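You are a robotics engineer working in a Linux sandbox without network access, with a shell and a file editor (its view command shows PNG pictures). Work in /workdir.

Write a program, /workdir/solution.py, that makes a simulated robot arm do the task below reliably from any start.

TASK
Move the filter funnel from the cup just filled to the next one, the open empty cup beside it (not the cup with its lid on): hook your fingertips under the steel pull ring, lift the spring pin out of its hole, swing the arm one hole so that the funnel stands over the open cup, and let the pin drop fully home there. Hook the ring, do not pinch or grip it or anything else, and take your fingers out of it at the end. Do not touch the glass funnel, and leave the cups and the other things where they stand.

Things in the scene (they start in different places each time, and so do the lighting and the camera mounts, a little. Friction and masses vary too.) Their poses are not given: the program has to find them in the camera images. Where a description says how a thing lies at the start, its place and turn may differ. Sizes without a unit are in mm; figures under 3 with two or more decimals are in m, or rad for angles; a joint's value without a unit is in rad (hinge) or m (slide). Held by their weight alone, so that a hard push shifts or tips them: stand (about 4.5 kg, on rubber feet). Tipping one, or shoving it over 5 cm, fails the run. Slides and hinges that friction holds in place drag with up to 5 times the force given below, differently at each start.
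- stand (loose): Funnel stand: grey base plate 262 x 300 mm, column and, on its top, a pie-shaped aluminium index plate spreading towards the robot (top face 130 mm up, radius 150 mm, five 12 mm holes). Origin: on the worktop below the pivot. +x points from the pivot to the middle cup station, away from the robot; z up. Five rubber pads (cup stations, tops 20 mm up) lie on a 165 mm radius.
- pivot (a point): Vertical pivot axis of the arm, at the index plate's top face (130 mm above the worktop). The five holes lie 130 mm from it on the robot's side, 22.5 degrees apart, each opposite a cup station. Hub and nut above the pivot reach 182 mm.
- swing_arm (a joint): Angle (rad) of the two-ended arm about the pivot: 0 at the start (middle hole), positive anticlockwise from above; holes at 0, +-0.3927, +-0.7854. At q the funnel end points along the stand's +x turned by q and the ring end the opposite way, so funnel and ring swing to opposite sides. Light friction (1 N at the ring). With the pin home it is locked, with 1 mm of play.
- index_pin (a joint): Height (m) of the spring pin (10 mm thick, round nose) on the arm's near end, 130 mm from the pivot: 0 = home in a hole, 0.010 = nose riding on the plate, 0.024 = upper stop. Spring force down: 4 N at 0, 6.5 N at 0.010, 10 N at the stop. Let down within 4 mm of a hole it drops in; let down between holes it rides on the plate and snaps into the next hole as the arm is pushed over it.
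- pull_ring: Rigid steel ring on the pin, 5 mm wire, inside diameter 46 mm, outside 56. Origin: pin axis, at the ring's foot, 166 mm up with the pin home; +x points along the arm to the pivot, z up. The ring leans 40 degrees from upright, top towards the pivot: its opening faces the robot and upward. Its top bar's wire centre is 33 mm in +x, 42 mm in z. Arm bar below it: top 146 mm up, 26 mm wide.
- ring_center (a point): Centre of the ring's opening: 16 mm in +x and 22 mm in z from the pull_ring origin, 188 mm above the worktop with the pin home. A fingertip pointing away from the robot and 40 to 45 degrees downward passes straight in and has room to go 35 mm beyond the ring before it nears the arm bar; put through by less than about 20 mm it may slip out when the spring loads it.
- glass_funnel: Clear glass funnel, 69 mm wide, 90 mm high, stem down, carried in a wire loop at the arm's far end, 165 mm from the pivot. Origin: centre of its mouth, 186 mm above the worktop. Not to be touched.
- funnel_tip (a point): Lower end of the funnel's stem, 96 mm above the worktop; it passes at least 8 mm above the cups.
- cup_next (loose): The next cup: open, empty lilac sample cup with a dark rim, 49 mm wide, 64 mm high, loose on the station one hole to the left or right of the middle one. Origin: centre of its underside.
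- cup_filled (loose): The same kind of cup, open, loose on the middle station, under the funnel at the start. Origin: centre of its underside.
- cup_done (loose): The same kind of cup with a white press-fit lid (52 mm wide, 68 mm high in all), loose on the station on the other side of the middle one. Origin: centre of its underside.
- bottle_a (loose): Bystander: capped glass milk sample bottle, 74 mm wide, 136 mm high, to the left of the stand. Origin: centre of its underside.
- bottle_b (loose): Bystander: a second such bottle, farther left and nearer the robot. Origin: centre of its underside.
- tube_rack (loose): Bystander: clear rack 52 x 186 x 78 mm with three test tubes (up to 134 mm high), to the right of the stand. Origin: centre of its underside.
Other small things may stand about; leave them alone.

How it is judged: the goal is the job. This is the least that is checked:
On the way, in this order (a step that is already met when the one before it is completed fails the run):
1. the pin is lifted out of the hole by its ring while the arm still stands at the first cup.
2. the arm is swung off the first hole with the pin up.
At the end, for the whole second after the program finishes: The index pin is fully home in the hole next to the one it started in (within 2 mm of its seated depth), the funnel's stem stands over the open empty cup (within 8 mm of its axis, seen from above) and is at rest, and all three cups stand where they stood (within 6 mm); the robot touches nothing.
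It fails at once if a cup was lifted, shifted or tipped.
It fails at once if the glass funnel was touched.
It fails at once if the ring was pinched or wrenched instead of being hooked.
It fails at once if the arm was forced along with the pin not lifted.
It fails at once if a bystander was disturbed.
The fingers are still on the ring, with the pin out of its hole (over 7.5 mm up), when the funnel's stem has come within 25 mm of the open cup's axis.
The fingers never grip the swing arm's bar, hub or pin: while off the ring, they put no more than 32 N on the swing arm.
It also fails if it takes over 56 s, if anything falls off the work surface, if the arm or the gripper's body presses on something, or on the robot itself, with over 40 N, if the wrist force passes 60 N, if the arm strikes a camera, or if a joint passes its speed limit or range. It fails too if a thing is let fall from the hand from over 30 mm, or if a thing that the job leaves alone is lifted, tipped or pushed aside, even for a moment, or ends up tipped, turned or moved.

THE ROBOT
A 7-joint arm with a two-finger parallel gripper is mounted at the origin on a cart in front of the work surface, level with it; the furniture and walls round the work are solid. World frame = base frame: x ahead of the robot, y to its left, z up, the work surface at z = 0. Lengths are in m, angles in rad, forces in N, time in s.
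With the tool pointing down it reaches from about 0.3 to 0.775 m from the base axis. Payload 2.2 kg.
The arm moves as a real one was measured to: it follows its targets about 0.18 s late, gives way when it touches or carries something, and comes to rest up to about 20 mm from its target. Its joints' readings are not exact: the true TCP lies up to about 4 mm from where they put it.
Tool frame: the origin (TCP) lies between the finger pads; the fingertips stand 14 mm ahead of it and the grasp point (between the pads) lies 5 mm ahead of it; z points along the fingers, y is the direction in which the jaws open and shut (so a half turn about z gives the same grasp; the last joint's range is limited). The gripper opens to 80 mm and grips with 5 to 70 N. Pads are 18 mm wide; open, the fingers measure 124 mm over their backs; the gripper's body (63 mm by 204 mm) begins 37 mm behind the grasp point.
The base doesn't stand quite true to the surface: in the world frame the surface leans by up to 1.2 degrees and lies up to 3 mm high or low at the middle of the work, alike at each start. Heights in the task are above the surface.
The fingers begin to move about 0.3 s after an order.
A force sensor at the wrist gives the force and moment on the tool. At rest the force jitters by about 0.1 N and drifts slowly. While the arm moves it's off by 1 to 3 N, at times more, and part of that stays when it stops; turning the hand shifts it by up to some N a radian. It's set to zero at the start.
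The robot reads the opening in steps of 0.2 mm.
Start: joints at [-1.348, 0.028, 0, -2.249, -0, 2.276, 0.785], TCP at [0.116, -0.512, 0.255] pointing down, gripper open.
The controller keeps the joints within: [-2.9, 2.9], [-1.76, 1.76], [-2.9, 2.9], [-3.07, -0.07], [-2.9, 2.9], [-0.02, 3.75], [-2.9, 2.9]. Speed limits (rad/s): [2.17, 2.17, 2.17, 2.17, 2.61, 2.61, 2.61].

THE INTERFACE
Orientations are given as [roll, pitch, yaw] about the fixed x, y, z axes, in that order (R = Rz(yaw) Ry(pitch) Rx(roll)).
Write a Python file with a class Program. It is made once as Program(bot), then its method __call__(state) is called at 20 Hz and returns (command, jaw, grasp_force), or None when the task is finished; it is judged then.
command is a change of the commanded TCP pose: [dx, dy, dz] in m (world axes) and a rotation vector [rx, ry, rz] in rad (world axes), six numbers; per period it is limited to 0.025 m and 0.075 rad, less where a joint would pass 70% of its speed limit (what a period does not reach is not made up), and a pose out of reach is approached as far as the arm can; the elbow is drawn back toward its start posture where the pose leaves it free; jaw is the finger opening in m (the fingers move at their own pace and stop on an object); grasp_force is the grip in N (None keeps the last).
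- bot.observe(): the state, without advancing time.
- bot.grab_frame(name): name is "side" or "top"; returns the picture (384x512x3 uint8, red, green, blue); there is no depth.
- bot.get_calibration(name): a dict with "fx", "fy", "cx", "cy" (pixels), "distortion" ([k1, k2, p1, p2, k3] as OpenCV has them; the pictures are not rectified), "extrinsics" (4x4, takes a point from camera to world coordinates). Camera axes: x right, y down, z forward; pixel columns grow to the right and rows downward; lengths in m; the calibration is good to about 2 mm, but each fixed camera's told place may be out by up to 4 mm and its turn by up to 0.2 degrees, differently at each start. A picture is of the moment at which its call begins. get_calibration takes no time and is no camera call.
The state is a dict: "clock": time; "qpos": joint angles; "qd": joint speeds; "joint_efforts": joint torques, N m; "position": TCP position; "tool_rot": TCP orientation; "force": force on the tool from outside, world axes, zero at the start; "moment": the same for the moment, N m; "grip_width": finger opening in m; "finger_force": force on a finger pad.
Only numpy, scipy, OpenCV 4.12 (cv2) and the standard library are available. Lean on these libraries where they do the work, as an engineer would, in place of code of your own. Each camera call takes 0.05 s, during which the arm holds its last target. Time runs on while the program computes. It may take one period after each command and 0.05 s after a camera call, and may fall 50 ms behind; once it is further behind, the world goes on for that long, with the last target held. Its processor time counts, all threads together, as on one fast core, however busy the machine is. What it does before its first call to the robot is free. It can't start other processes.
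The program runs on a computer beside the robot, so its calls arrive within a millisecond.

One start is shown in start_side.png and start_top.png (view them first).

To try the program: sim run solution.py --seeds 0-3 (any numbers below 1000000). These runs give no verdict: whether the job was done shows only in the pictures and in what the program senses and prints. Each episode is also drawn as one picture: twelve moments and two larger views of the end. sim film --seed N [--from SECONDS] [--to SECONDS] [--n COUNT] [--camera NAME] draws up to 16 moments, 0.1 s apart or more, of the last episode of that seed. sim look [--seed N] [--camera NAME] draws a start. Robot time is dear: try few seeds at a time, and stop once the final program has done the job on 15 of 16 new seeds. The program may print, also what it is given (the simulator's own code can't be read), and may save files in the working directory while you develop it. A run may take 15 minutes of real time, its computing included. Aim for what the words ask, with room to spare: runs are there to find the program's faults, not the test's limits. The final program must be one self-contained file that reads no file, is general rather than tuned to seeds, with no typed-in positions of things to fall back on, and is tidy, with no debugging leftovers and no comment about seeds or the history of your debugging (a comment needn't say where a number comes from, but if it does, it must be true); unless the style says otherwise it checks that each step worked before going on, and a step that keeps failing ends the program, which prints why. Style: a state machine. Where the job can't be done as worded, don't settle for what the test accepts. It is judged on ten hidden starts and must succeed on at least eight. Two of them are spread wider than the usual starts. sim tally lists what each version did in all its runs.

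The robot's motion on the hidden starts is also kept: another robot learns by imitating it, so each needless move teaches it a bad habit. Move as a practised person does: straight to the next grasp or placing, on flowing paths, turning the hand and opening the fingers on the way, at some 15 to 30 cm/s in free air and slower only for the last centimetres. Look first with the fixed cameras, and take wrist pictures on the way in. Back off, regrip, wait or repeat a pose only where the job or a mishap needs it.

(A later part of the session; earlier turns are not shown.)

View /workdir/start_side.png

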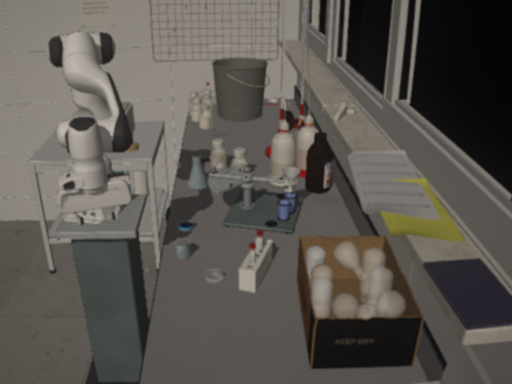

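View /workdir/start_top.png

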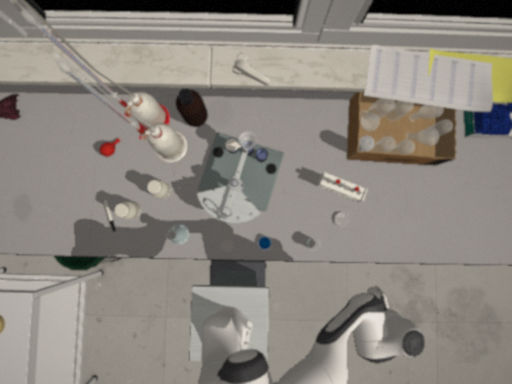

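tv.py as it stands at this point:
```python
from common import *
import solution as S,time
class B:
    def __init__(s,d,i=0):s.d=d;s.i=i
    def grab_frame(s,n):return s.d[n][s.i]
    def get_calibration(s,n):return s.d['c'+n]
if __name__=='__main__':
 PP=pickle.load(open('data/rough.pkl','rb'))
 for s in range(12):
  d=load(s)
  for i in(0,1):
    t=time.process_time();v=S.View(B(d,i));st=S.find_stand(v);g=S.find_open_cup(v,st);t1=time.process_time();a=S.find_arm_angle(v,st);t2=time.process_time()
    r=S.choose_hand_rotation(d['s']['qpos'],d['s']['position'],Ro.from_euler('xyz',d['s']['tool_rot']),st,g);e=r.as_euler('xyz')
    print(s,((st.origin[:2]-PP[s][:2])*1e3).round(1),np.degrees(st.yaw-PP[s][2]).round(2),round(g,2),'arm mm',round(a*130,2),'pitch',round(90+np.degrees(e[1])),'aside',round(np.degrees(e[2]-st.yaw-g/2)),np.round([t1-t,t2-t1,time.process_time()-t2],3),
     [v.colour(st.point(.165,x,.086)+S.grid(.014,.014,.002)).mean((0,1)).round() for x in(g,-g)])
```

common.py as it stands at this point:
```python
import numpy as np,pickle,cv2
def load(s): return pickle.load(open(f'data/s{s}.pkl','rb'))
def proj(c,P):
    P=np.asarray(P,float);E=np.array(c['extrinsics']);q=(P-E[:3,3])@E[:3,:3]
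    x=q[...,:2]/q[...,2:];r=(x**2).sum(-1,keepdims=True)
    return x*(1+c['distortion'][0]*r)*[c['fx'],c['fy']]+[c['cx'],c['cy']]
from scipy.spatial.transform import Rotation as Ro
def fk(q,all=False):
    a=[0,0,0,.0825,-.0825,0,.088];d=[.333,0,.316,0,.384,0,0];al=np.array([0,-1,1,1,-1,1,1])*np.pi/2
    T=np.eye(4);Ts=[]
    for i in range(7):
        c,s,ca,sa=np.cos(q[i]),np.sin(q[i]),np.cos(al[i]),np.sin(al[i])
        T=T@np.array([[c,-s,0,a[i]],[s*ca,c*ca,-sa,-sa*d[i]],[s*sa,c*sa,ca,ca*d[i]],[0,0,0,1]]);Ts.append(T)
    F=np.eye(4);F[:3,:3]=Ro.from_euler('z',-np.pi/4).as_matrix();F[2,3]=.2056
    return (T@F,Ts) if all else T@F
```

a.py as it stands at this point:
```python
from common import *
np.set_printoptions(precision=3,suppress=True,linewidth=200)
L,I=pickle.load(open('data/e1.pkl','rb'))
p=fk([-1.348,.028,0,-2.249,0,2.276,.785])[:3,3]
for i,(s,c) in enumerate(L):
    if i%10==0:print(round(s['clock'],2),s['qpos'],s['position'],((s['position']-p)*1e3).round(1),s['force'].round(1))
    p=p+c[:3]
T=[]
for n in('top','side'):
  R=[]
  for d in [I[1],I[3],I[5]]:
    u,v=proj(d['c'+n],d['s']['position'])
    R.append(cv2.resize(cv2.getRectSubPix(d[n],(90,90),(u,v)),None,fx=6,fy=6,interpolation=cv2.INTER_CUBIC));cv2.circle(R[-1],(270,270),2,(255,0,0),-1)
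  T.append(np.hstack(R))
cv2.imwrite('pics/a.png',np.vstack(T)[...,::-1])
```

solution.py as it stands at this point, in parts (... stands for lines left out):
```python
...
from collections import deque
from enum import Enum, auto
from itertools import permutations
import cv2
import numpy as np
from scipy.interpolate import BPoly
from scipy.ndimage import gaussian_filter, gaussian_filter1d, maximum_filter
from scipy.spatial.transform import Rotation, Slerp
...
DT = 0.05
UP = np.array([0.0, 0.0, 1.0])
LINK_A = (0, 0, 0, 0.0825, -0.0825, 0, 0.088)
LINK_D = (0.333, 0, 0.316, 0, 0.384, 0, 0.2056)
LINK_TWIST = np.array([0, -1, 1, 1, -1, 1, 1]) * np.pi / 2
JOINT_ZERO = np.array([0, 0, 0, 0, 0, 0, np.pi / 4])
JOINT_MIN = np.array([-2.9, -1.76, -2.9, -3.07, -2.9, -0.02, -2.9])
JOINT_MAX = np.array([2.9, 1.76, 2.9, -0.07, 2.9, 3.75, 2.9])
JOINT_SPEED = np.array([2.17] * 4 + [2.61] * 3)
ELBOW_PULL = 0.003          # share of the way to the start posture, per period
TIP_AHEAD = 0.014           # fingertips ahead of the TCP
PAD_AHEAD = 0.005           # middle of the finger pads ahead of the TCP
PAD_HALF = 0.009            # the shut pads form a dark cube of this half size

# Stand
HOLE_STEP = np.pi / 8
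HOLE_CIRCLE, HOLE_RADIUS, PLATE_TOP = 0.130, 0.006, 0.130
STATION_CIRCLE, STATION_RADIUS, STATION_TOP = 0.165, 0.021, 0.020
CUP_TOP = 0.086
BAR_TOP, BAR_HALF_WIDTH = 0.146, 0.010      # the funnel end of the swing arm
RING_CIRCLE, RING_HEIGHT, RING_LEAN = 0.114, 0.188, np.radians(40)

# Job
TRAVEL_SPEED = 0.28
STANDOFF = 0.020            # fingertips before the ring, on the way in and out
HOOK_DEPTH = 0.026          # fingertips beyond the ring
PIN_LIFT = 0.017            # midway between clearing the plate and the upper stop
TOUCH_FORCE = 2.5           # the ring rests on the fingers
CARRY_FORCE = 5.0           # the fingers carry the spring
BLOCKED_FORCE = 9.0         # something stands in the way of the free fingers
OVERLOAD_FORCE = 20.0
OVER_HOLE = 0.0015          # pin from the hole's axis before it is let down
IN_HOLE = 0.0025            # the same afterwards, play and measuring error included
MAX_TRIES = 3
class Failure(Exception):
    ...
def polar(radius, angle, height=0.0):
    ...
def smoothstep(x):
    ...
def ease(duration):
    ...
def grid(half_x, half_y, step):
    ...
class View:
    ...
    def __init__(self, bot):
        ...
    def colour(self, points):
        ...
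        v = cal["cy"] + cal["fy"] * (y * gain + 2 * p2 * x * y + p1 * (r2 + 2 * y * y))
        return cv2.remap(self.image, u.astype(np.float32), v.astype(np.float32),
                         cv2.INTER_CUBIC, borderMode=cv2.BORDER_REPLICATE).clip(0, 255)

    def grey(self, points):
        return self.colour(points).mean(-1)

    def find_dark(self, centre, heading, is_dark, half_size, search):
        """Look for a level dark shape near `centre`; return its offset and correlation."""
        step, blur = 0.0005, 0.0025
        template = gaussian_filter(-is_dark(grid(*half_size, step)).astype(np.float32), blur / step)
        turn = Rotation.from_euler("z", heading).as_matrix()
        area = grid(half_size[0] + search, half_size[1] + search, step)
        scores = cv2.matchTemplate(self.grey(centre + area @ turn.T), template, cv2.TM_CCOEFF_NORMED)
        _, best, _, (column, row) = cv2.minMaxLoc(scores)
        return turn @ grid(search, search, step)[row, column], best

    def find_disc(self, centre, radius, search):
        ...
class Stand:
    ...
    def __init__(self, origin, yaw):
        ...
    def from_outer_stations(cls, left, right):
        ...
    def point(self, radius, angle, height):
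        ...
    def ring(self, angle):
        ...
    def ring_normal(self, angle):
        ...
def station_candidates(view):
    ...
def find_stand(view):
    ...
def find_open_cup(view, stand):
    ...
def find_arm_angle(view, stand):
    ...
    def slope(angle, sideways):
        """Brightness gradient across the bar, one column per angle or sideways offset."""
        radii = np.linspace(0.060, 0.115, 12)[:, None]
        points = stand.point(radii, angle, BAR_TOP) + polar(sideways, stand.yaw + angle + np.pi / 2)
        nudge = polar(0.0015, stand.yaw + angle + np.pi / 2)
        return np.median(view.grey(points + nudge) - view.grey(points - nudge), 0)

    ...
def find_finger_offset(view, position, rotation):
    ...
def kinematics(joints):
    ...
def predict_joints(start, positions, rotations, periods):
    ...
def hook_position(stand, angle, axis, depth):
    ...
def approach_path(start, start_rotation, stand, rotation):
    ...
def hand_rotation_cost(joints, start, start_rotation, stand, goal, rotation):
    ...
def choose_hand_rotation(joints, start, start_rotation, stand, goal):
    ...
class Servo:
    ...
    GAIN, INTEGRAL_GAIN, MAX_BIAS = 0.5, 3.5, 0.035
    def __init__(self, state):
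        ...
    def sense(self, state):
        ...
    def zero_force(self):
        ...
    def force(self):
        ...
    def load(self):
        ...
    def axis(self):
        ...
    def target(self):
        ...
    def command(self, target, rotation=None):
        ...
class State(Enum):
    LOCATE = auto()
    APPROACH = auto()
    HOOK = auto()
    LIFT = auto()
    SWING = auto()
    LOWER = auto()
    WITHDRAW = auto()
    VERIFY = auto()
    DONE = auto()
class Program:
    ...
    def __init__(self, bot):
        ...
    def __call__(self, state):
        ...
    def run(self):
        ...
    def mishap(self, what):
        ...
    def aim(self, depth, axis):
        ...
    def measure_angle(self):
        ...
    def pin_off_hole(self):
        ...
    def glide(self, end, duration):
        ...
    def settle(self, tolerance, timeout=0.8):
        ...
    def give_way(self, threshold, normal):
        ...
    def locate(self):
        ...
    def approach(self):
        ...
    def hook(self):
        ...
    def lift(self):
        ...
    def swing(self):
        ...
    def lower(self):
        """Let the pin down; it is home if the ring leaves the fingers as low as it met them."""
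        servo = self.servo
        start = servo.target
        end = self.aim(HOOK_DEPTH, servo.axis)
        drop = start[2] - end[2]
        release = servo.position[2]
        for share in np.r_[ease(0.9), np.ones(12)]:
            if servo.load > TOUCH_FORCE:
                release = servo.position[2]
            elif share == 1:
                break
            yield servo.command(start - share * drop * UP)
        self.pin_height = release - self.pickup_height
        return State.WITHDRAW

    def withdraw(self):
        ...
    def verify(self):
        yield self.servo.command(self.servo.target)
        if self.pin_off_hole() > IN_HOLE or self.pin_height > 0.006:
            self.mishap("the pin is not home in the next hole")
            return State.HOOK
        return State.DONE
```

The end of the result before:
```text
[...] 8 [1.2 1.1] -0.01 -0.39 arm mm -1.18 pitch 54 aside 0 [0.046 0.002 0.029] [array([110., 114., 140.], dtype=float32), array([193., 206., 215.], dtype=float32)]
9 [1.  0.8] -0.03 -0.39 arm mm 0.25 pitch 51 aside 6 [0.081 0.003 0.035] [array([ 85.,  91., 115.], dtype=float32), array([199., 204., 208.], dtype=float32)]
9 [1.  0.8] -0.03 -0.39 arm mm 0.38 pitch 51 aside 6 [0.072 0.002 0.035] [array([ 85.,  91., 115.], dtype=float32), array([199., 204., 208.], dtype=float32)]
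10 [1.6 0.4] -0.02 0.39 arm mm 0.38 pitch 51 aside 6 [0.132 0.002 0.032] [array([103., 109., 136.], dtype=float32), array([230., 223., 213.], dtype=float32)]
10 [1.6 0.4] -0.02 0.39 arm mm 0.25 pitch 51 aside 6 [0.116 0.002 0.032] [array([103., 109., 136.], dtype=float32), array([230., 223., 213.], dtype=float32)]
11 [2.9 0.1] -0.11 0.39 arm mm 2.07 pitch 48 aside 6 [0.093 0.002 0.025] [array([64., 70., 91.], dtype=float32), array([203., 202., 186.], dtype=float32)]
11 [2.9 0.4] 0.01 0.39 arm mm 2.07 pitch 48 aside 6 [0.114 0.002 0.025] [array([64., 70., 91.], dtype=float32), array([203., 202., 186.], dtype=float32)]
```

```bash
cd /workdir; cat > tb.py <<'E'
from tv import *
for s in range(12):
    d=load(s);v=S.View(B(d));st=S.find_stand(v);o=[]
    im=v.image.copy()
    for gam in(1,2.2):
        v.image=255*(im/255)**gam
        y=np.arange(-.02,.02,.0001);P=st.point(np.linspace(.06,.115,12)[:,None],0,.146)+S.polar(y,st.yaw+np.pi/2)
        g=S.gaussian_filter1d(v.grey(P).mean(0),15,order=1);a,b=y[g.argmax()]*1e3,y[g.argmin()]*1e3;o+=[(a+b)/2,b-a]
    cam=(v.pose[:3,3]-st.origin)@S.polar(1,st.yaw+np.pi/2)
    print(s,np.round(o,1),round(cam,2))
E
python3 tb.py
```

```text
0 [ 0.1 20.3  0.6 17.9] 0.09
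1 [ 1.6 20.5  1.1 18.3] 0.03
2 [-0.5 17.9 -0.4 16.8] 0.07
3 [-0.6 17.5 -0.6 16.2] 0.04
4 [-1.3 18.8 -1.  17.3] -0.09
5 [ 0.4 20.1 -0.1 17.7] -0.02
6 [-0.2 19.2 -0.3 17.4] 0.01
7 [-0.9 18.3 -0.7 16.7] -0.11
8 [-0.6 20.8 -0.4 18.7] -0.02
9 [ 0.2 20.1  0.  17.5] 0.0
10 [ 0.1 20.3 -0.3 17.6] 0.04
11 [ 1.3 18.   0.9 15.8] -0.08
```

```bash
cd /workdir; python3 - <<'E'
s=open('solution.py').read()
s=s.replace("0.146, 0.010 ","0.146, 0.009 ").replace("np.linspace(0.060, 0.115, 12)","np.linspace(0.070, 0.118, 12)")
s=s.replace("np.median(view.grey(points + nudge) - view.grey(points - nudge), 0)","np.median(view.light(points + nudge) - view.light(points - nudge), 0)")
s=s.replace("""    def find_dark(""",'''    def light(self, points):
        """Brightness with the gamma undone, so that a shadow beside an edge moves it less."""
        return 255 * (self.grey(points) / 255) ** 2.2

    def find_dark(''')
open('solution.py','w').write(s)
E
cat > dbg_tail.py <<'E'

import pickle
_P=Program;_V=View.__init__;_IM=[];_EV=[]
def _vi(s,bot):
    _V(s,bot);_IM.append((s.image.astype(np.uint8),s.calibration,_G.servo.position,_G.servo.rotation.as_rotvec(),_G.state.name))
View.__init__=_vi
_fd=View.find_dark
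def _f(s,c,h,i,hs,se):
    r=_fd(s,c,h,i,hs,se)
    if se>.01: print('finger',(r[0]*1e3).round(1),round(r[1],2))
    return r
View.find_dark=_f
class Program(_P):
    def __init__(s,bot):
        global _G
        _G=s;super().__init__(bot);s.log=[];s.tt=[]
    def measure_angle(s):
        a=super().measure_angle();print(s.state.name,'arm mm',round(a*130*np.sign(s.goal),1),'off goal',round((a-s.goal)*130*np.sign(s.goal),1));return a
    def __call__(s,st):
        r=super().__call__(st)
        s.log.append((st,s.state.name,s.servo.target,s.servo.force,s.finger_offset,s.servo.sent))
        if not s.tt or s.tt[-1][0]!=s.state.name:s.tt.append((s.state.name,round(st['clock'],1)))
        if r is None:
            fn='data/r_%08x.pkl'%int(_IM[0][1]['extrinsics'][0][3]*1e9)
            pickle.dump((s.log,_IM,s.stand.origin,s.stand.yaw,s.goal),open(fn,'wb'));print(s.tt);print(fn,'pickup',s.pickup_height,'pin',getattr(s,'pin_height',None))
        return r
E
cat > go.sh <<'E'
cat solution.py dbg_tail.py > dbg.py; sim run dbg.py --seeds $1 | tee out.txt
awk '/^seed [0-9]+:/{s=$2} /data\/r_/{sub(":","",s); system("mv "$1" data/r"s".pkl")}' out.txt
E
cat > sh.py <<'E'
from common import *
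import sys
np.set_printoptions(precision=1,suppress=True,linewidth=200,formatter={'float':lambda x:'%6.1f'%x})
L,IM,o,yaw,g=pickle.load(open(f'data/r{sys.argv[1]}.pkl','rb'));k=int(sys.argv[2])
def loc(p):
    d=o-p;return np.array([114-np.hypot(*d[:2])*1e3,(np.arctan2(d[1],d[0])-yaw)*114,p[2]*1e3-188])
n=[l[1] for l in L].index('HOOK')
for st,name,t,f,off,sent in L[max(n-12,0)::k]:
    print('%5.2f %-8s'%(st['clock'],name),loc(st['position']+off),'tgt',loc(t+off),'cmd',loc(sent+off),'F',Ro.from_euler('z',-yaw).apply(f),np.degrees([(st['tool_rot'][0])%(2*np.pi)-np.pi,np.pi/2+st['tool_rot'][1],st['tool_rot'][2]-yaw]))
Q=np.array([l[0]['qpos'] for l in L]);print(list(Q.min(0).round(2).tolist()),Q.max(0).round(2).tolist())
E
bash go.sh 0; python3 sh.py 0 2
```

```text
seed 0: ran (11.84 s, 0.14 s of it while the program computed)
  peaks (forces smoothed over 0.04 s; joint_speed as a share of its limit): {'wrist_N': 13.37, 'joint_speed': 0.44}
  printed:
    finger [-4.7  0.6  0. ] 0.81
    HOOK: the fingers did not pass through the ring; trying again.
    finger [-6.5  1.4  0. ] 0.82
    HOOK: the fingers did not pass through the ring; trying again.
    finger [-6.5  1.5  0. ] 0.82
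    Stopped in HOOK: the fingers did not pass through the ring, 3 times.
    [('APPROACH', 0.0), ('HOOK', 2.7)]
    data/r_1b2c3e26.pkl pickup None pin None
seed 0 drawn, picture: /workdir/pics/film_14_0.png
1 run
 2.14 APPROACH [ -48.0   37.3   80.2] tgt [ -26.9   15.0   59.1] cmd [ -27.7   15.7   56.8] F [  -3.7   -1.5   -2.7] [   3.1   56.5  -14.8]
 2.24 APPROACH [ -40.7   26.7   74.4] tgt [ -24.3    7.1   51.0] cmd [ -22.2    7.7   46.2] F [  -2.7   -2.5   -2.5] [   2.5   54.6  -12.4]
 2.34 APPROACH [ -34.2   17.3   65.7] tgt [ -22.9    1.9   42.7] cmd [ -19.2    2.1   36.8] F [  -2.7   -2.1   -3.2] [   1.9   53.1  -10.3]
 2.44 APPROACH [ -29.4    8.0   54.6] tgt [ -22.1   -0.6   35.4] cmd [ -17.6    0.4   30.2] F [  -2.6   -1.6   -3.8] [   1.3   52.1   -8.3]
 2.54 APPROACH [ -27.9    1.9   42.5] tgt [ -21.6   -1.5   30.0] cmd [ -15.5    0.3   27.3] F [  -3.5   -2.8   -3.5] [   0.9   51.6   -6.9]
 2.64 APPROACH [ -27.7   -0.6   32.5] tgt [ -21.4   -1.6   27.0] cmd [ -13.0    0.1   27.0] F [  -2.8   -2.7   -4.1] [   0.6   51.4   -6.1]
 2.74 HOOK     [ -30.9    0.3   26.5] tgt [ -23.8   -1.0   26.3] cmd [ -14.2   -0.1   28.2] F [  -0.0    0.2   -0.4] [   0.5   51.5   -5.9]
 2.89 HOOK     [ -26.5    1.8   24.9] tgt [ -20.9   -1.3   25.0] cmd [ -12.9   -2.3   27.3] F [   0.4   -0.2    0.6] [   0.3   51.5   -5.8]
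 2.99 HOOK     [ -23.6    2.8   26.5] tgt [ -18.3   -1.3   22.6] cmd [ -11.3   -4.3   23.5] F [  -0.1   -0.4    0.1] [   0.2   51.3   -5.9]
 3.09 HOOK     [ -21.4    1.7   27.3] tgt [ -15.4   -1.2   19.2] cmd [  -8.3   -5.0   18.6] F [  -0.1    0.3    0.1] [   0.1   51.2   -5.9]
 3.19 HOOK     [ -20.1   -1.3   25.9] tgt [ -12.1   -1.0   15.2] cmd [  -4.0   -3.6   13.3] F [  -0.0   -0.3    0.1] [   0.2   51.3   -5.8]
 3.29 HOOK     [ -18.3   -4.4   22.9] tgt [  -8.6   -0.7   10.9] cmd [   0.8   -0.6    7.9] F [  -0.3    0.5   -0.0] [   0.3   51.2   -5.7]
 3.39 HOOK     [ -15.5   -5.0   18.4] tgt [  -5.0   -0.4    6.4] cmd [   5.3    1.8    2.9] F [  -0.3   -0.0    0.1] [   0.5   51.3   -5.8]
 3.49 HOOK     [ -11.8   -2.6   12.9] tgt [  -1.6   -0.1    2.0] cmd [   9.5    1.9   -1.3] F [  -0.4    0.4   -0.4] [   0.6   51.3   -6.2]
 3.59 HOOK     [  -7.2    0.5    7.2] tgt [   1.6    0.1   -2.0] cmd [  12.7    0.4   -4.7] F [  -0.2   -0.0   -0.5] [   0.6   51.5   -6.5]
 3.69 HOOK     [  -2.6    2.5    1.9] tgt [   4.2    0.4   -5.4] cmd [  15.0   -1.2   -7.2] F [   0.1   -0.7   -0.3] [   0.7   51.6   -6.6]
 3.79 HOOK     [   1.3    1.9   -2.6] tgt [   6.2    0.6   -7.8] cmd [  16.4   -1.4   -8.9] F [  -0.8   -0.3    0.5] [   0.8   51.6   -6.7]
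 3.89 HOOK     [   4.0   -0.1   -5.6] tgt [   7.3    0.7   -9.2] cmd [  17.4   -0.1  -10.0] F [  -3.3   -0.6    2.5] [   0.7   51.6   -6.5]
 3.99 HOOK     [   4.8    0.2   -6.0] tgt [   5.2    0.5   -6.6] cmd [  16.1   -0.2   -8.7] F [  -8.3    0.2    4.9] [   0.5   51.3   -6.4]
 4.09 HOOK     [   5.0    0.3   -6.1] tgt [  -0.1   -0.0    0.1] cmd [  11.9   -0.5   -3.6] F [  -9.8    0.7    5.1] [   0.2   51.3   -6.0]
 4.19 HOOK     [   5.1    0.2   -6.2] tgt [  -6.9   -0.6    8.7] cmd [   4.7   -1.1    5.4] F [ -10.3    0.5    6.0] [  -0.0   51.3   -5.7]
 4.29 HOOK     [   4.7    0.2   -5.7] tgt [ -13.7   -1.1   17.3] cmd [  -5.0   -1.8   17.6] F [  -6.5    0.5    1.9] [  -0.2   51.2   -5.5]
 4.39 HOOK     [   3.5    0.2   -4.3] tgt [ -19.0   -1.5   24.0] cmd [ -15.4   -2.4   30.7] F [  -1.0    0.1   -3.1] [  -0.4   51.2   -5.3]
 4.49 HOOK     [   2.0   -0.3    1.5] tgt [ -21.1   -1.6   26.6] cmd [ -24.6   -2.7   39.4] F [   0.7    0.2   -1.5] [  -0.5   51.0   -5.0]
 4.59 HOOK     [  -2.3   -1.1   12.7] tgt [ -21.1   -1.6   26.6] cmd [ -30.6   -2.6   41.0] F [   0.9   -0.4   -2.0] [  -0.1   50.8   -5.7]
 4.69 HOOK     [  -9.6   -2.3   25.0] tgt [ -21.1   -1.6   26.6] cmd [ -32.6   -2.1   37.8] F [   0.3   -1.0    0.3] [   0.2   50.7   -6.0]
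 4.79 HOOK     [ -17.5   -3.3   34.4] tgt [ -21.1   -1.6   26.6] cmd [ -31.0   -1.1   31.5] F [  -0.1   -0.0    0.2] [   0.2   50.4   -5.7]
 4.89 HOOK     [ -24.4   -2.4   36.9] tgt [ -21.1   -1.6   26.6] cmd [ -26.9   -1.1   26.7] F [  -0.3   -0.0    0.5] [  -0.1   50.3   -5.3]
 4.99 HOOK     [ -28.2   -1.1   33.3] tgt [ -21.1   -1.6   26.6] cmd [ -22.7   -1.8   25.8] F [   0.1   -0.1   -0.4] [  -0.5   50.7   -4.6]
 5.09 HOOK     [ -29.1    0.4   29.9] tgt [ -21.1   -1.6   26.6] cmd [ -19.6   -3.3   26.0] F [  -0.1   -0.5   -0.8] [  -0.7   51.1   -4.4]
 5.19 HOOK     [ -29.6    1.0   26.9] tgt [ -21.1   -1.6   26.6] cmd [ -16.4   -4.6   27.2] F [  -0.2   -1.4   -0.4] [  -0.7   51.4   -4.5]
 5.29 HOOK     [ -28.6   -0.4   25.5] tgt [ -21.1   -1.6   26.6] cmd [ -14.2   -4.5   28.2] F [   0.1   -0.5   -0.6] [  -0.7   51.5   -4.3]
 5.44 HOOK     [ -26.5   -3.0   26.7] tgt [ -21.2   -1.7   25.9] cmd [ -14.6   -3.0   27.0] F [   0.1    0.0    0.3] [  -0.2   51.3   -4.8]
 5.54 HOOK     [ -24.2   -4.0   27.7] tgt [ -19.2   -1.5   23.9] cmd [ -13.0   -1.6   24.2] F [   0.2    0.3    0.1] [   0.0   51.2   -5.0]
 5.64 HOOK     [ -22.9   -3.1   27.5] tgt [ -16.7   -1.4   21.0] cmd [ -10.2   -1.2   20.6] F [  -0.3   -0.0   -0.1] [   0.1   51.2   -5.2]
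 5.74 HOOK     [ -22.0   -1.3   25.7] tgt [ -13.7   -1.1   17.3] cmd [  -6.0   -1.9   16.5] F [   0.4   -0.1    0.3] [  -0.1   51.3   -5.2]
 5.84 HOOK     [ -20.2    0.3   23.1] tgt [ -10.4   -0.9   13.1] cmd [  -1.3   -3.1   11.8] F [  -0.0    0.0   -0.4] [  -0.4   51.5   -4.8]
 5.94 HOOK     [ -17.2    0.9   19.7] tgt [  -6.8   -0.6    8.6] cmd [   3.1   -3.9    6.7] F [   0.2    0.1    0.0] [  -0.6   51.5   -4.5]
 6.04 HOOK     [ -13.2    0.2   15.5] tgt [  -3.3   -0.3    4.2] cmd [   7.0   -3.7    1.8] F [  -0.1    0.3    0.1] [  -0.8   51.5   -4.3]
 6.14 HOOK     [  -8.7   -0.9   10.6] tgt [   0.0    0.0   -0.1] cmd [  10.3   -2.7   -2.5] F [  -0.5    0.3   -0.0] [  -0.8   51.5   -4.2]
 6.24 HOOK     [  -4.4   -1.5    5.4] tgt [   3.0    0.3   -3.8] cmd [  13.0   -1.5   -5.9] F [  -0.5    0.1   -0.2] [  -0.8   51.6   -4.2]
 6.34 HOOK     [  -0.5   -0.9    0.2] tgt [   5.3    0.5   -6.7] cmd [  15.0   -1.1   -8.2] F [  -0.3    0.3   -0.1] [  -0.8   51.6   -4.2]
 6.44 HOOK     [   2.6    0.2   -3.5] tgt [   6.9    0.7   -8.7] cmd [  16.4   -1.4   -9.9] F [  -6.4    1.5    5.2] [  -0.9   51.5   -4.1]
 6.54 HOOK     [   3.3    0.2   -3.8] tgt [   4.8    0.5   -6.1] cmd [  15.5   -1.4   -9.2] F [ -11.2    0.8    6.8] [  -0.9   51.2   -4.2]
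 6.64 HOOK     [   3.4    0.2   -3.8] tgt [  -0.4   -0.0    0.5] cmd [  11.9   -1.6   -4.9] F [ -11.8    0.9    6.7] [  -0.9   51.2   -4.2]
 6.74 HOOK     [   3.4    0.2   -3.8] tgt [  -7.1   -0.6    9.0] cmd [   5.4   -2.1    3.2] F [ -11.6    1.0    7.0] [  -0.9   51.2   -4.2]
 6.84 HOOK     [   3.2    0.1   -3.7] tgt [ -13.8   -1.2   17.5] cmd [  -3.8   -2.7   14.7] F [  -9.6    0.6    5.4] [  -1.0   51.2   -4.1]
 6.94 HOOK     [   2.1   -0.0   -2.5] tgt [ -19.0   -1.5   24.0] cmd [ -13.8   -3.3   27.2] F [  -2.1    0.7   -1.7] [  -1.1   51.1   -4.0]
 7.04 HOOK     [   0.3   -0.1    0.9] tgt [ -21.1   -1.7   26.6] cmd [ -22.2   -3.7   37.0] F [   0.0   -0.4   -1.9] [  -0.7   51.0   -4.9]
 7.14 HOOK     [  -3.3   -0.3   10.0] tgt [ -21.1   -1.7   26.6] cmd [ -28.0   -4.1   40.6] F [  -0.1    0.8   -0.0] [  -0.6   50.8   -5.7]
 7.24 HOOK     [  -9.2   -1.3   21.7] tgt [ -21.1   -1.7   26.6] cmd [ -30.8   -3.9   38.7] F [   0.2    0.8   -1.4] [  -0.5   50.7   -6.0]
 7.34 HOOK     [ -15.5   -2.8   31.9] tgt [ -21.1   -1.7   26.6] cmd [ -30.5   -3.0   33.0] F [   0.6    0.3    0.6] [  -0.2   50.5   -6.0]
 7.44 HOOK     [ -21.2   -2.9   36.4] tgt [ -21.1   -1.7   26.6] cmd [ -28.0   -2.5   27.5] F [  -0.7    0.5    0.2] [  -0.1   50.2   -5.8]
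 7.54 HOOK     [ -25.2   -2.4   34.0] tgt [ -21.1   -1.7   26.6] cmd [ -24.9   -2.4   25.8] F [  -0.1    1.1   -0.5] [  -0.6   50.6   -4.8]
 7.64 HOOK     [ -27.1   -1.4   30.3] tgt [ -21.1   -1.7   26.6] cmd [ -21.9   -2.9   26.1] F [  -0.3    0.3   -0.7] [  -0.6   51.0   -4.5]
 7.74 HOOK     [ -27.3   -0.6   27.7] tgt [ -21.1   -1.7   26.6] cmd [ -19.7   -3.7   26.8] F [   0.1    0.6   -0.2] [  -0.6   51.3   -4.4]
 7.84 HOOK     [ -27.7   -0.4   25.9] tgt [ -21.1   -1.7   26.6] cmd [ -17.2   -4.3   27.8] F [   0.0    0.5   -0.2] [  -0.7   51.5   -4.4]
 7.99 HOOK     [ -26.7   -1.1   26.1] tgt [ -20.5   -1.7   25.9] cmd [ -15.0   -4.4   27.2] F [  -0.2   -0.4    0.1] [  -0.7   51.4   -4.3]
 8.09 HOOK     [ -25.1   -1.5   27.2] tgt [ -19.0   -1.6   23.9] cmd [ -12.6   -4.2   24.6] F [  -0.0    0.3    0.2] [  -0.6   51.3   -4.3]
 8.19 HOOK     [ -23.5   -1.8   27.5] tgt [ -16.6   -1.4   21.0] cmd [  -9.8   -3.9   20.8] F [   0.0    0.0    0.1] [  -0.6   51.2   -4.4]
 8.29 HOOK     [ -22.0   -2.1   26.2] tgt [ -13.7   -1.2   17.3] cmd [  -6.0   -3.4   16.3] F [   0.1   -0.1   -0.1] [  -0.6   51.3   -4.3]
 8.39 HOOK     [ -19.8   -2.8   23.6] tgt [ -10.3   -0.9   13.1] cmd [  -1.8   -2.2   11.4] F [  -0.1    0.0    0.1] [  -0.6   51.4   -4.2]
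 8.49 HOOK     [ -16.8   -3.4   19.9] tgt [  -6.8   -0.6    8.6] cmd [   2.5   -0.7    6.4] F [   0.1    0.4   -0.1] [  -0.6   51.4   -4.1]
 8.59 HOOK     [ -13.2   -3.5   15.2] tgt [  -3.3   -0.3    4.2] cmd [   6.6    0.9    1.8] F [   0.2    0.3   -0.9] [  -0.6   51.4   -4.1]
 8.69 HOOK     [  -9.2   -2.8   10.0] tgt [   0.0    0.0   -0.1] cmd [  10.2    1.9   -2.2] F [   0.1    0.1   -0.6] [  -0.6   51.5   -4.1]
 8.79 HOOK     [  -5.0   -1.2    4.8] tgt [   3.0    0.3   -3.8] cmd [  13.2    1.9   -5.4] F [   0.7    0.4   -0.6] [  -0.6   51.5   -4.1]
 8.89 HOOK     [  -1.0    0.4    0.0] tgt [   5.3    0.5   -6.7] cmd [  15.3    1.4   -7.8] F [   0.2   -0.2   -0.7] [  -0.7   51.6   -4.1]
 8.99 HOOK     [   2.2    0.9   -3.4] tgt [   6.9    0.7   -8.7] cmd [  16.8    1.2   -9.7] F [  -5.1    0.8    4.4] [  -0.8   51.5   -4.1]
 9.09 HOOK     [   3.0    0.5   -4.3] tgt [   7.4    0.8   -9.4] cmd [  18.6    1.6  -11.8] F [  -7.2    0.3    5.0] [  -0.8   51.3   -4.2]
 9.19 HOOK     [   3.3    0.4   -4.4] tgt [   5.3    0.5   -6.7] cmd [  18.3    1.6  -11.3] F [  -8.4    0.4    5.6] [  -0.7   51.2   -4.2]
 9.29 HOOK     [   3.5    0.5   -4.6] tgt [   0.0    0.0   -0.1] cmd [  14.5    1.0   -6.5] F [  -9.4    1.0    6.3] [  -0.6   51.2   -4.2]
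 9.39 HOOK     [   3.5    0.6   -4.6] tgt [  -6.8   -0.6    8.6] cmd [   7.8    0.1    2.0] F [  -9.7    1.7    6.0] [  -0.6   51.2   -4.3]
 9.49 HOOK     [   3.6    0.5   -4.5] tgt [ -13.7   -1.2   17.3] cmd [  -1.6   -0.8   13.8] F [  -9.7    0.9    5.1] [  -0.7   51.1   -4.2]
 9.59 HOOK     [   2.7    0.6   -3.4] tgt [ -19.0   -1.6   23.9] cmd [ -11.9   -1.8   26.8] F [  -3.0    1.2   -0.8] [  -0.7   51.1   -4.4]
 9.69 HOOK     [   0.6    0.4   -0.3] tgt [ -21.1   -1.7   26.6] cmd [ -20.4   -2.5   37.2] F [   0.7   -0.0   -2.7] [  -0.4   51.0   -5.3]
 9.79 HOOK     [  -2.7    0.8    8.7] tgt [ -21.1   -1.7   26.6] cmd [ -26.6   -3.4   41.2] F [   0.5    1.1   -2.7] [  -0.7   50.9   -5.7]
 9.89 HOOK     [  -8.2   -0.1   20.7] tgt [ -21.1   -1.7   26.6] cmd [ -29.9   -3.7   39.7] F [  -0.2   -0.1   -0.8] [  -0.8   50.8   -6.0]
 9.99 HOOK     [ -14.2   -1.9   31.8] tgt [ -21.1   -1.7   26.6] cmd [ -30.2   -3.0   33.6] F [  -0.6    0.8   -0.5] [  -0.4   50.5   -6.0]
10.09 HOOK     [ -19.8   -2.8   37.1] tgt [ -21.1   -1.7   26.6] cmd [ -28.3   -2.3   27.6] F [   0.5    0.5    0.6] [  -0.2   50.2   -5.8]
10.19 HOOK     [ -24.1   -2.7   34.8] tgt [ -21.1   -1.7   26.6] cmd [ -25.4   -2.0   25.5] F [   0.1    1.0   -0.9] [  -0.6   50.5   -4.8]
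10.29 HOOK     [ -26.6   -2.1   30.5] tgt [ -21.1   -1.7   26.6] cmd [ -22.4   -2.0   26.0] F [   0.3   -0.0   -0.6] [  -0.5   51.0   -4.5]
10.39 HOOK     [ -27.0   -1.4   27.5] tgt [ -21.1   -1.7   26.6] cmd [ -20.1   -2.5   26.9] F [   0.4    0.3   -0.7] [  -0.5   51.3   -4.4]
10.49 HOOK     [ -27.3   -1.1   25.9] tgt [ -21.1   -1.7   26.6] cmd [ -17.8   -2.9   27.9] F [   0.5    0.6   -0.8] [  -0.6   51.5   -4.4]
[-1.35, -0.33, -0.03, -2.85, -0.0, 2.28, 0.42] [-0.17, 0.15, 0.44, -2.25, 0.62, 3.56, 0.81]
```

```bash
cd /workdir; sim film --seed 0 --from 3.6 --to 4.2 --n 2 --camera side; sim film --help; cat > im.py <<'E'
from common import *
import sys,solution as S
T=[]
for s in sys.argv[2:]:
  L,IM,o,yaw,g=pickle.load(open(f'data/r{s}.pkl','rb'))
  for im,c,p,r,n in IM:
    if n!=sys.argv[1]:continue
    R=Ro.from_rotvec(r);ce=proj(c,p if n=='HOOK' else o+[.02,0,.1]);N=45 if n=='HOOK' else 112;k=450/N
    t=cv2.resize(cv2.getRectSubPix(im,(N,N),tuple(ce)),(450,450),interpolation=cv2.INTER_CUBIC)
    if n=='HOOK':
      v=S.View.__new__(S.View);v.image=im.astype(np.float32);v.calibration=c;v.pose=c['extrinsics'];off=S.find_finger_offset(v,p,R)
      for of,col in((0,(255,0,0)),(off,(0,255,0))):
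        if of is None:continue
        P=p+of+R.apply([[.009,.009,.014],[.009,-.009,.014],[.009,-.009,-.004],[.009,.009,-.004]])
        cv2.polylines(t,[((proj(c,P)-ce)*k+224.5).astype(np.int32)],True,col)
      a=np.linspace(0,6.3,30);P=o+Ro.from_euler('z',yaw).apply(np.c_[-.114+.0255*np.cos(a)*.643,.0255*np.sin(a),.188+.0255*np.cos(a)*.766])
      cv2.polylines(t,[((proj(c,P)-ce)*k+224.5).astype(np.int32)],True,(0,0,255))
    cv2.putText(t,s,(5,25),0,.8,(255,255,0),2);T.append(t)
while len(T)%4:T.append(T[0]*0)
cv2.imwrite('pics/a.png',np.vstack([np.hstack(T[i:i+4]) for i in range(0,len(T),4)])[...,::-1])
E
python3 im.py HOOK 0
```

View /workdir/pics/a.png

View /workdir/pics/film_14_0.png

```text
picture: /workdir/pics/part_0_0.png
usage: sim film [-h] [--seed SEED] [--from START] [--to STOP] [--n N]
                [--camera CAMERA]

options:
  -h, --help       show this help message and exit
  --seed SEED
  --from START
  --to STOP
  --n N
  --camera CAMERA
```

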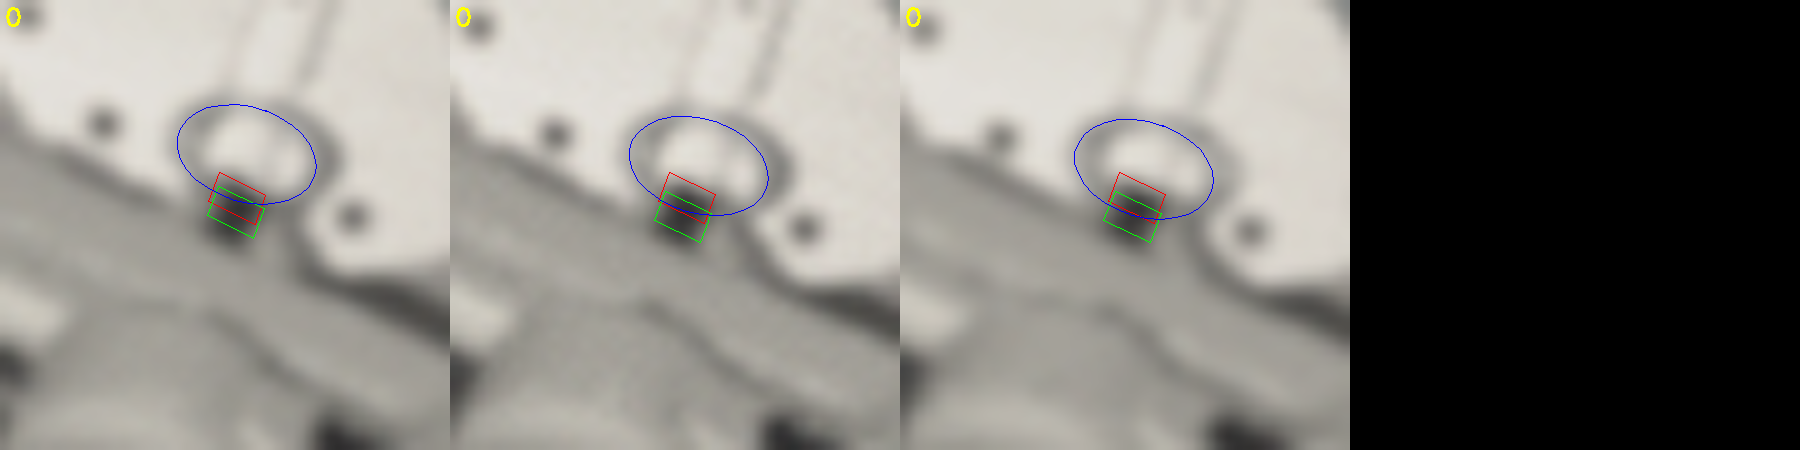

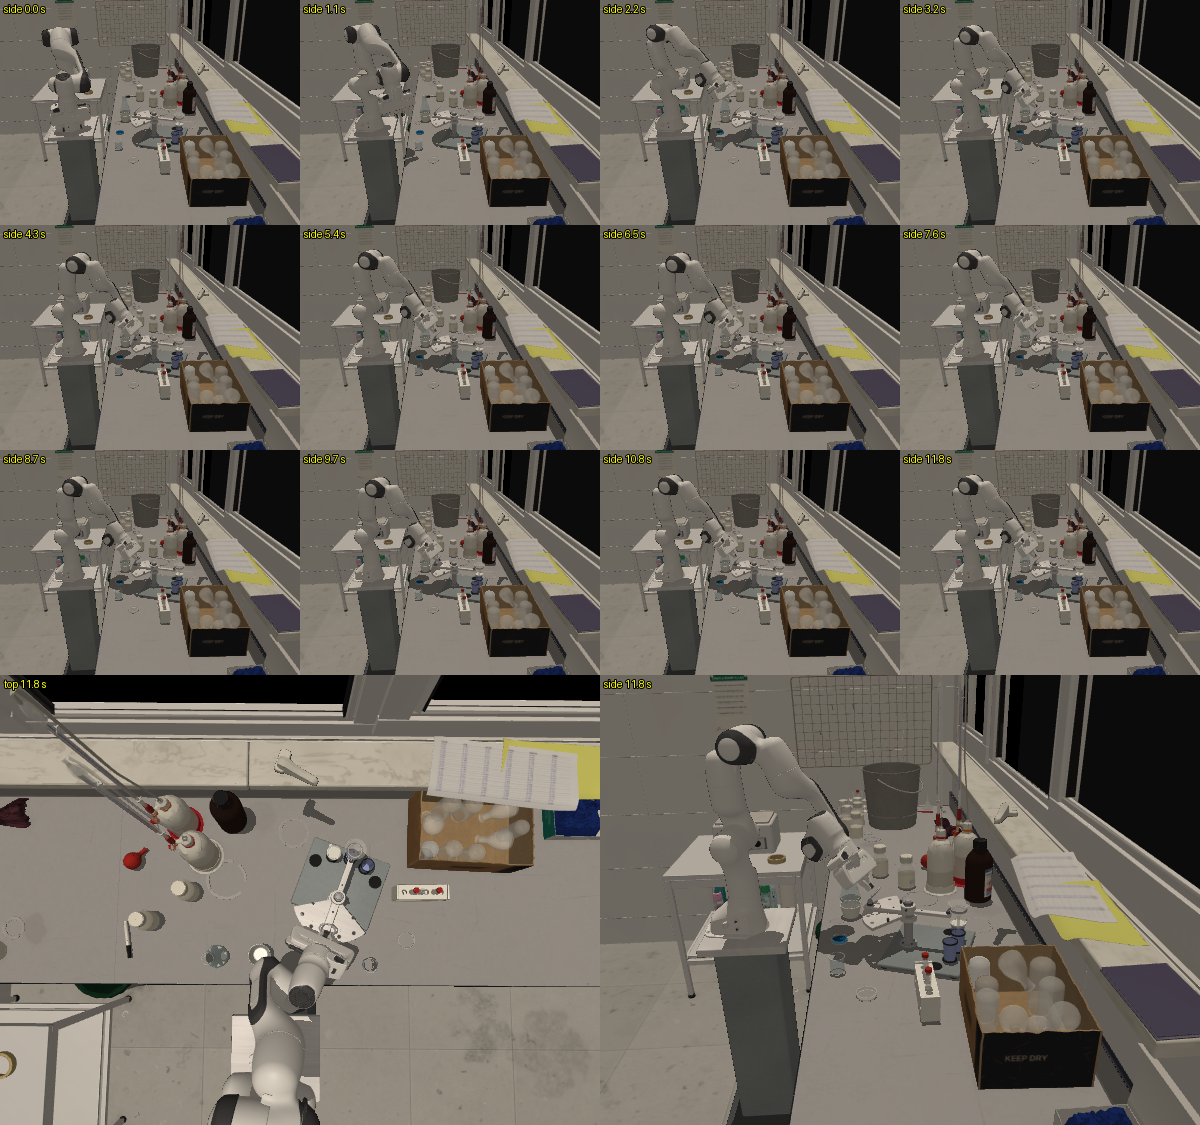

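```bash
cd /workdir; which gcc cc; cat > plant.py <<'E'
from common import *
import solution as S
from scipy.optimize import least_squares
np.set_printoptions(precision=3,suppress=True,linewidth=200)
q0=np.array([-1.348,.028,0,-2.249,0,2.276,.785])
def ikstep(q,c,k=.003):
    T,J=S.kinematics(q);p=T[:3,3]+c[:3];R=cv2.Rodrigues(np.array(c[3:]))[0]@T[:3,:3]
    for i in range(2):
        if i:T,J=S.kinematics(q)
        e=np.r_[p-T[:3,3],Ro.from_matrix(R@T[:3,:3].T).as_rotvec()];pull=k/2*(q0-q)
        q=q+pull+J.T@np.linalg.solve(J@J.T+1e-5*np.eye(6),e-J@pull)
    return q
def prep(sts,cs):
    q=q0.copy();QT=[]
    for c in cs:q=ikstep(q,c);QT.append(q)
    return dict(t=np.array([s['clock'] for s in sts]),Q=np.array([s['qpos'] for s in sts]),V=np.array([s['qd'] for s in sts]),tau=np.array([s['joint_efforts'] for s in sts]),QT=np.array(QT),J=np.array([S.kinematics(s['qpos'])[1] for s in sts]))
def mass(q):
    T,Ts=fk(q,True);Ts=np.array(Ts);M=np.eye(7)*.1
    for i,(m,c) in enumerate(zip([5,.65,3.2,3.6,1.2,1.7,1.6],[[0,0,0],[0,-.03,0],[.03,.04,-.07],[-.05,.1,.03],[-.01,.04,-.04],[.06,-.01,-.01],[0,0,.1]])):
        p=Ts[i]@[*c,1];J=np.cross(Ts[:,:3,2],p[:3]-Ts[:,:3,3]);W=Ts[:,:3,2].copy();J[i+1:]=0;W[i+1:]=0;M+=m*J@J.T+.015*W@W.T
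    return M
X0=np.r_[np.log([40,30,50,25,35,25,10, 4,6,5,5,3,2,1, 400,15,37,2, 1,1,1,1,.7,.3,.5, 1]),.03,np.zeros(7)]
def advance(X,q,v,qts,J,M,h=.01):
    E=np.exp(X);A=J[:3].T@J[:3];B=J[3:].T@J[3:];I=np.eye(7);e=lambda i:E[:,i,None,None]
    K=E[:,:7,None]*I+e(14)*A+e(15)*B;D=E[:,7:14,None]*I+e(16)*A+e(17)*B;Mm=M*e(25);H=Mm/h+D;f=E[:,18:25]
    for qt in qts:
        b=np.einsum('bij,bj->bi',K,qt-q)+np.einsum('bij,bj->bi',Mm,v)/h+X[:,27:]
        for it in range(3):
            for j in range(7):
                r=b[:,j]-(H[:,j]*v).sum(1)+H[:,j,j]*v[:,j];v[:,j]=(r-np.clip(r,-f[:,j],f[:,j]))/H[:,j,j]
        q=q+h*v
    return q,v
def roll(X,d):
    q=np.tile(d['Q'][0],(len(X),1));v=q*0;o=[];t=d['t']
    kt=np.c_[t,t+.0499].ravel();kq=np.stack([np.r_[[q0],d['QT'][:-1]],d['QT']],1).reshape(-1,7)
    for i in range(len(t)-1):
        n=round((t[i+1]-t[i])/.01);tt=t[i]+.01*np.arange(1,n+1)[:,None]-X[:,26]
        q,v=advance(X,q,v,np.stack([np.interp(tt,kt,kq[:,j]) for j in range(7)],-1),d['J'][i],d['M'][i])
        e=q-d['Q'][i+1];o.append(np.c_[e@d['J'][i+1].T*[1e3,1e3,1e3,100,100,100],e*10])
    return np.stack(o,1)
if __name__=='__main__':
    L,I=pickle.load(open('data/e1.pkl','rb'));L=L[:540];D=[prep([l[0] for l in L],[l[1] for l in L])]
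    L,IM,o,yaw,g=pickle.load(open('data/r0.pkl','rb'));L=[l for l in L if l[0]['clock']<3.85];s0=load(0)['s'];s0=L[0][0];R0=Ro.from_euler('xyz',s0['tool_rot']);st=S.Stand(o,yaw)
    r=S.choose_hand_rotation(s0['qpos'],s0['position'],R0,st,g);_,Rs=S.approach_path(s0['position'],R0,st,r);Rs=Ro.concatenate([R0,Rs]);w=np.zeros((len(L),3));w[:len(Rs)-1]=(Rs[1:]*Rs[:-1].inv()).as_rotvec()
    D.append(prep([l[0] for l in L],np.c_[np.diff([s0['position']]+[l[5] for l in L],axis=0),w]));D[1]['t'][0]=D[1]['t'][1]-.05
    for d in D:d['M']=[mass(q) for q in d['Q']]
    W=np.r_[np.ones(26)*4,10,np.ones(7)*3]
    F=lambda X:np.concatenate([roll(X,d).reshape(len(X),-1)*k for d,k in zip(D,(1,2))]+[(X-X0)*W],1)
    def jac(x):
        r=F(np.r_[[x],x+np.eye(len(x))*2e-3]);return ((r[1:]-r[0])/2e-3).T
    for d in D:print(roll(X0[None],d)[0].std(0))
    x=least_squares(lambda x:F(x[None])[0],X0,jac,max_nfev=25).x
    print(np.exp(x[:26]),x[26:]);np.save('data/x.npy',x)
    for d in D:print(np.sqrt((roll(x[None],d)[0]**2).mean(0)))
E
time python3 plant.py
```

```text
[1.716 2.62  2.094 0.847 0.846 1.061 0.267 0.084 0.41  0.066 0.905 0.077 0.714]
[2.947 4.844 2.053 0.446 0.558 1.033 0.374 0.143 0.464 0.106 0.371 0.105 0.299]
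[  8.49   31.817 170.943  24.616  24.306  36.136   8.31    1.161   5.253  24.506   5.823   0.935   2.48    0.827 339.068  11.334  29.662   1.644   0.211   1.031   0.674   0.983   1.411   0.752
   0.476   0.908] [ 0.081 -0.015  1.144  0.335 -1.486  0.123  0.022 -0.041]
[0.768 1.06  0.814 0.584 0.344 0.425 0.345 0.081 0.404 0.06  0.812 0.074 0.609]
[0.653 1.093 0.651 0.389 0.464 0.497 0.429 0.048 0.426 0.03  0.393 0.093 0.294]
which: no gcc in (/usr/local/sbin:/usr/local/bin:/usr/sbin:/usr/bin:/sbin:/bin)
which: no cc in (/usr/local/sbin:/usr/local/bin:/usr/sbin:/usr/bin:/sbin:/bin)

real	0m37.493s
user	0m45.025s
sys	0m0.120s
```

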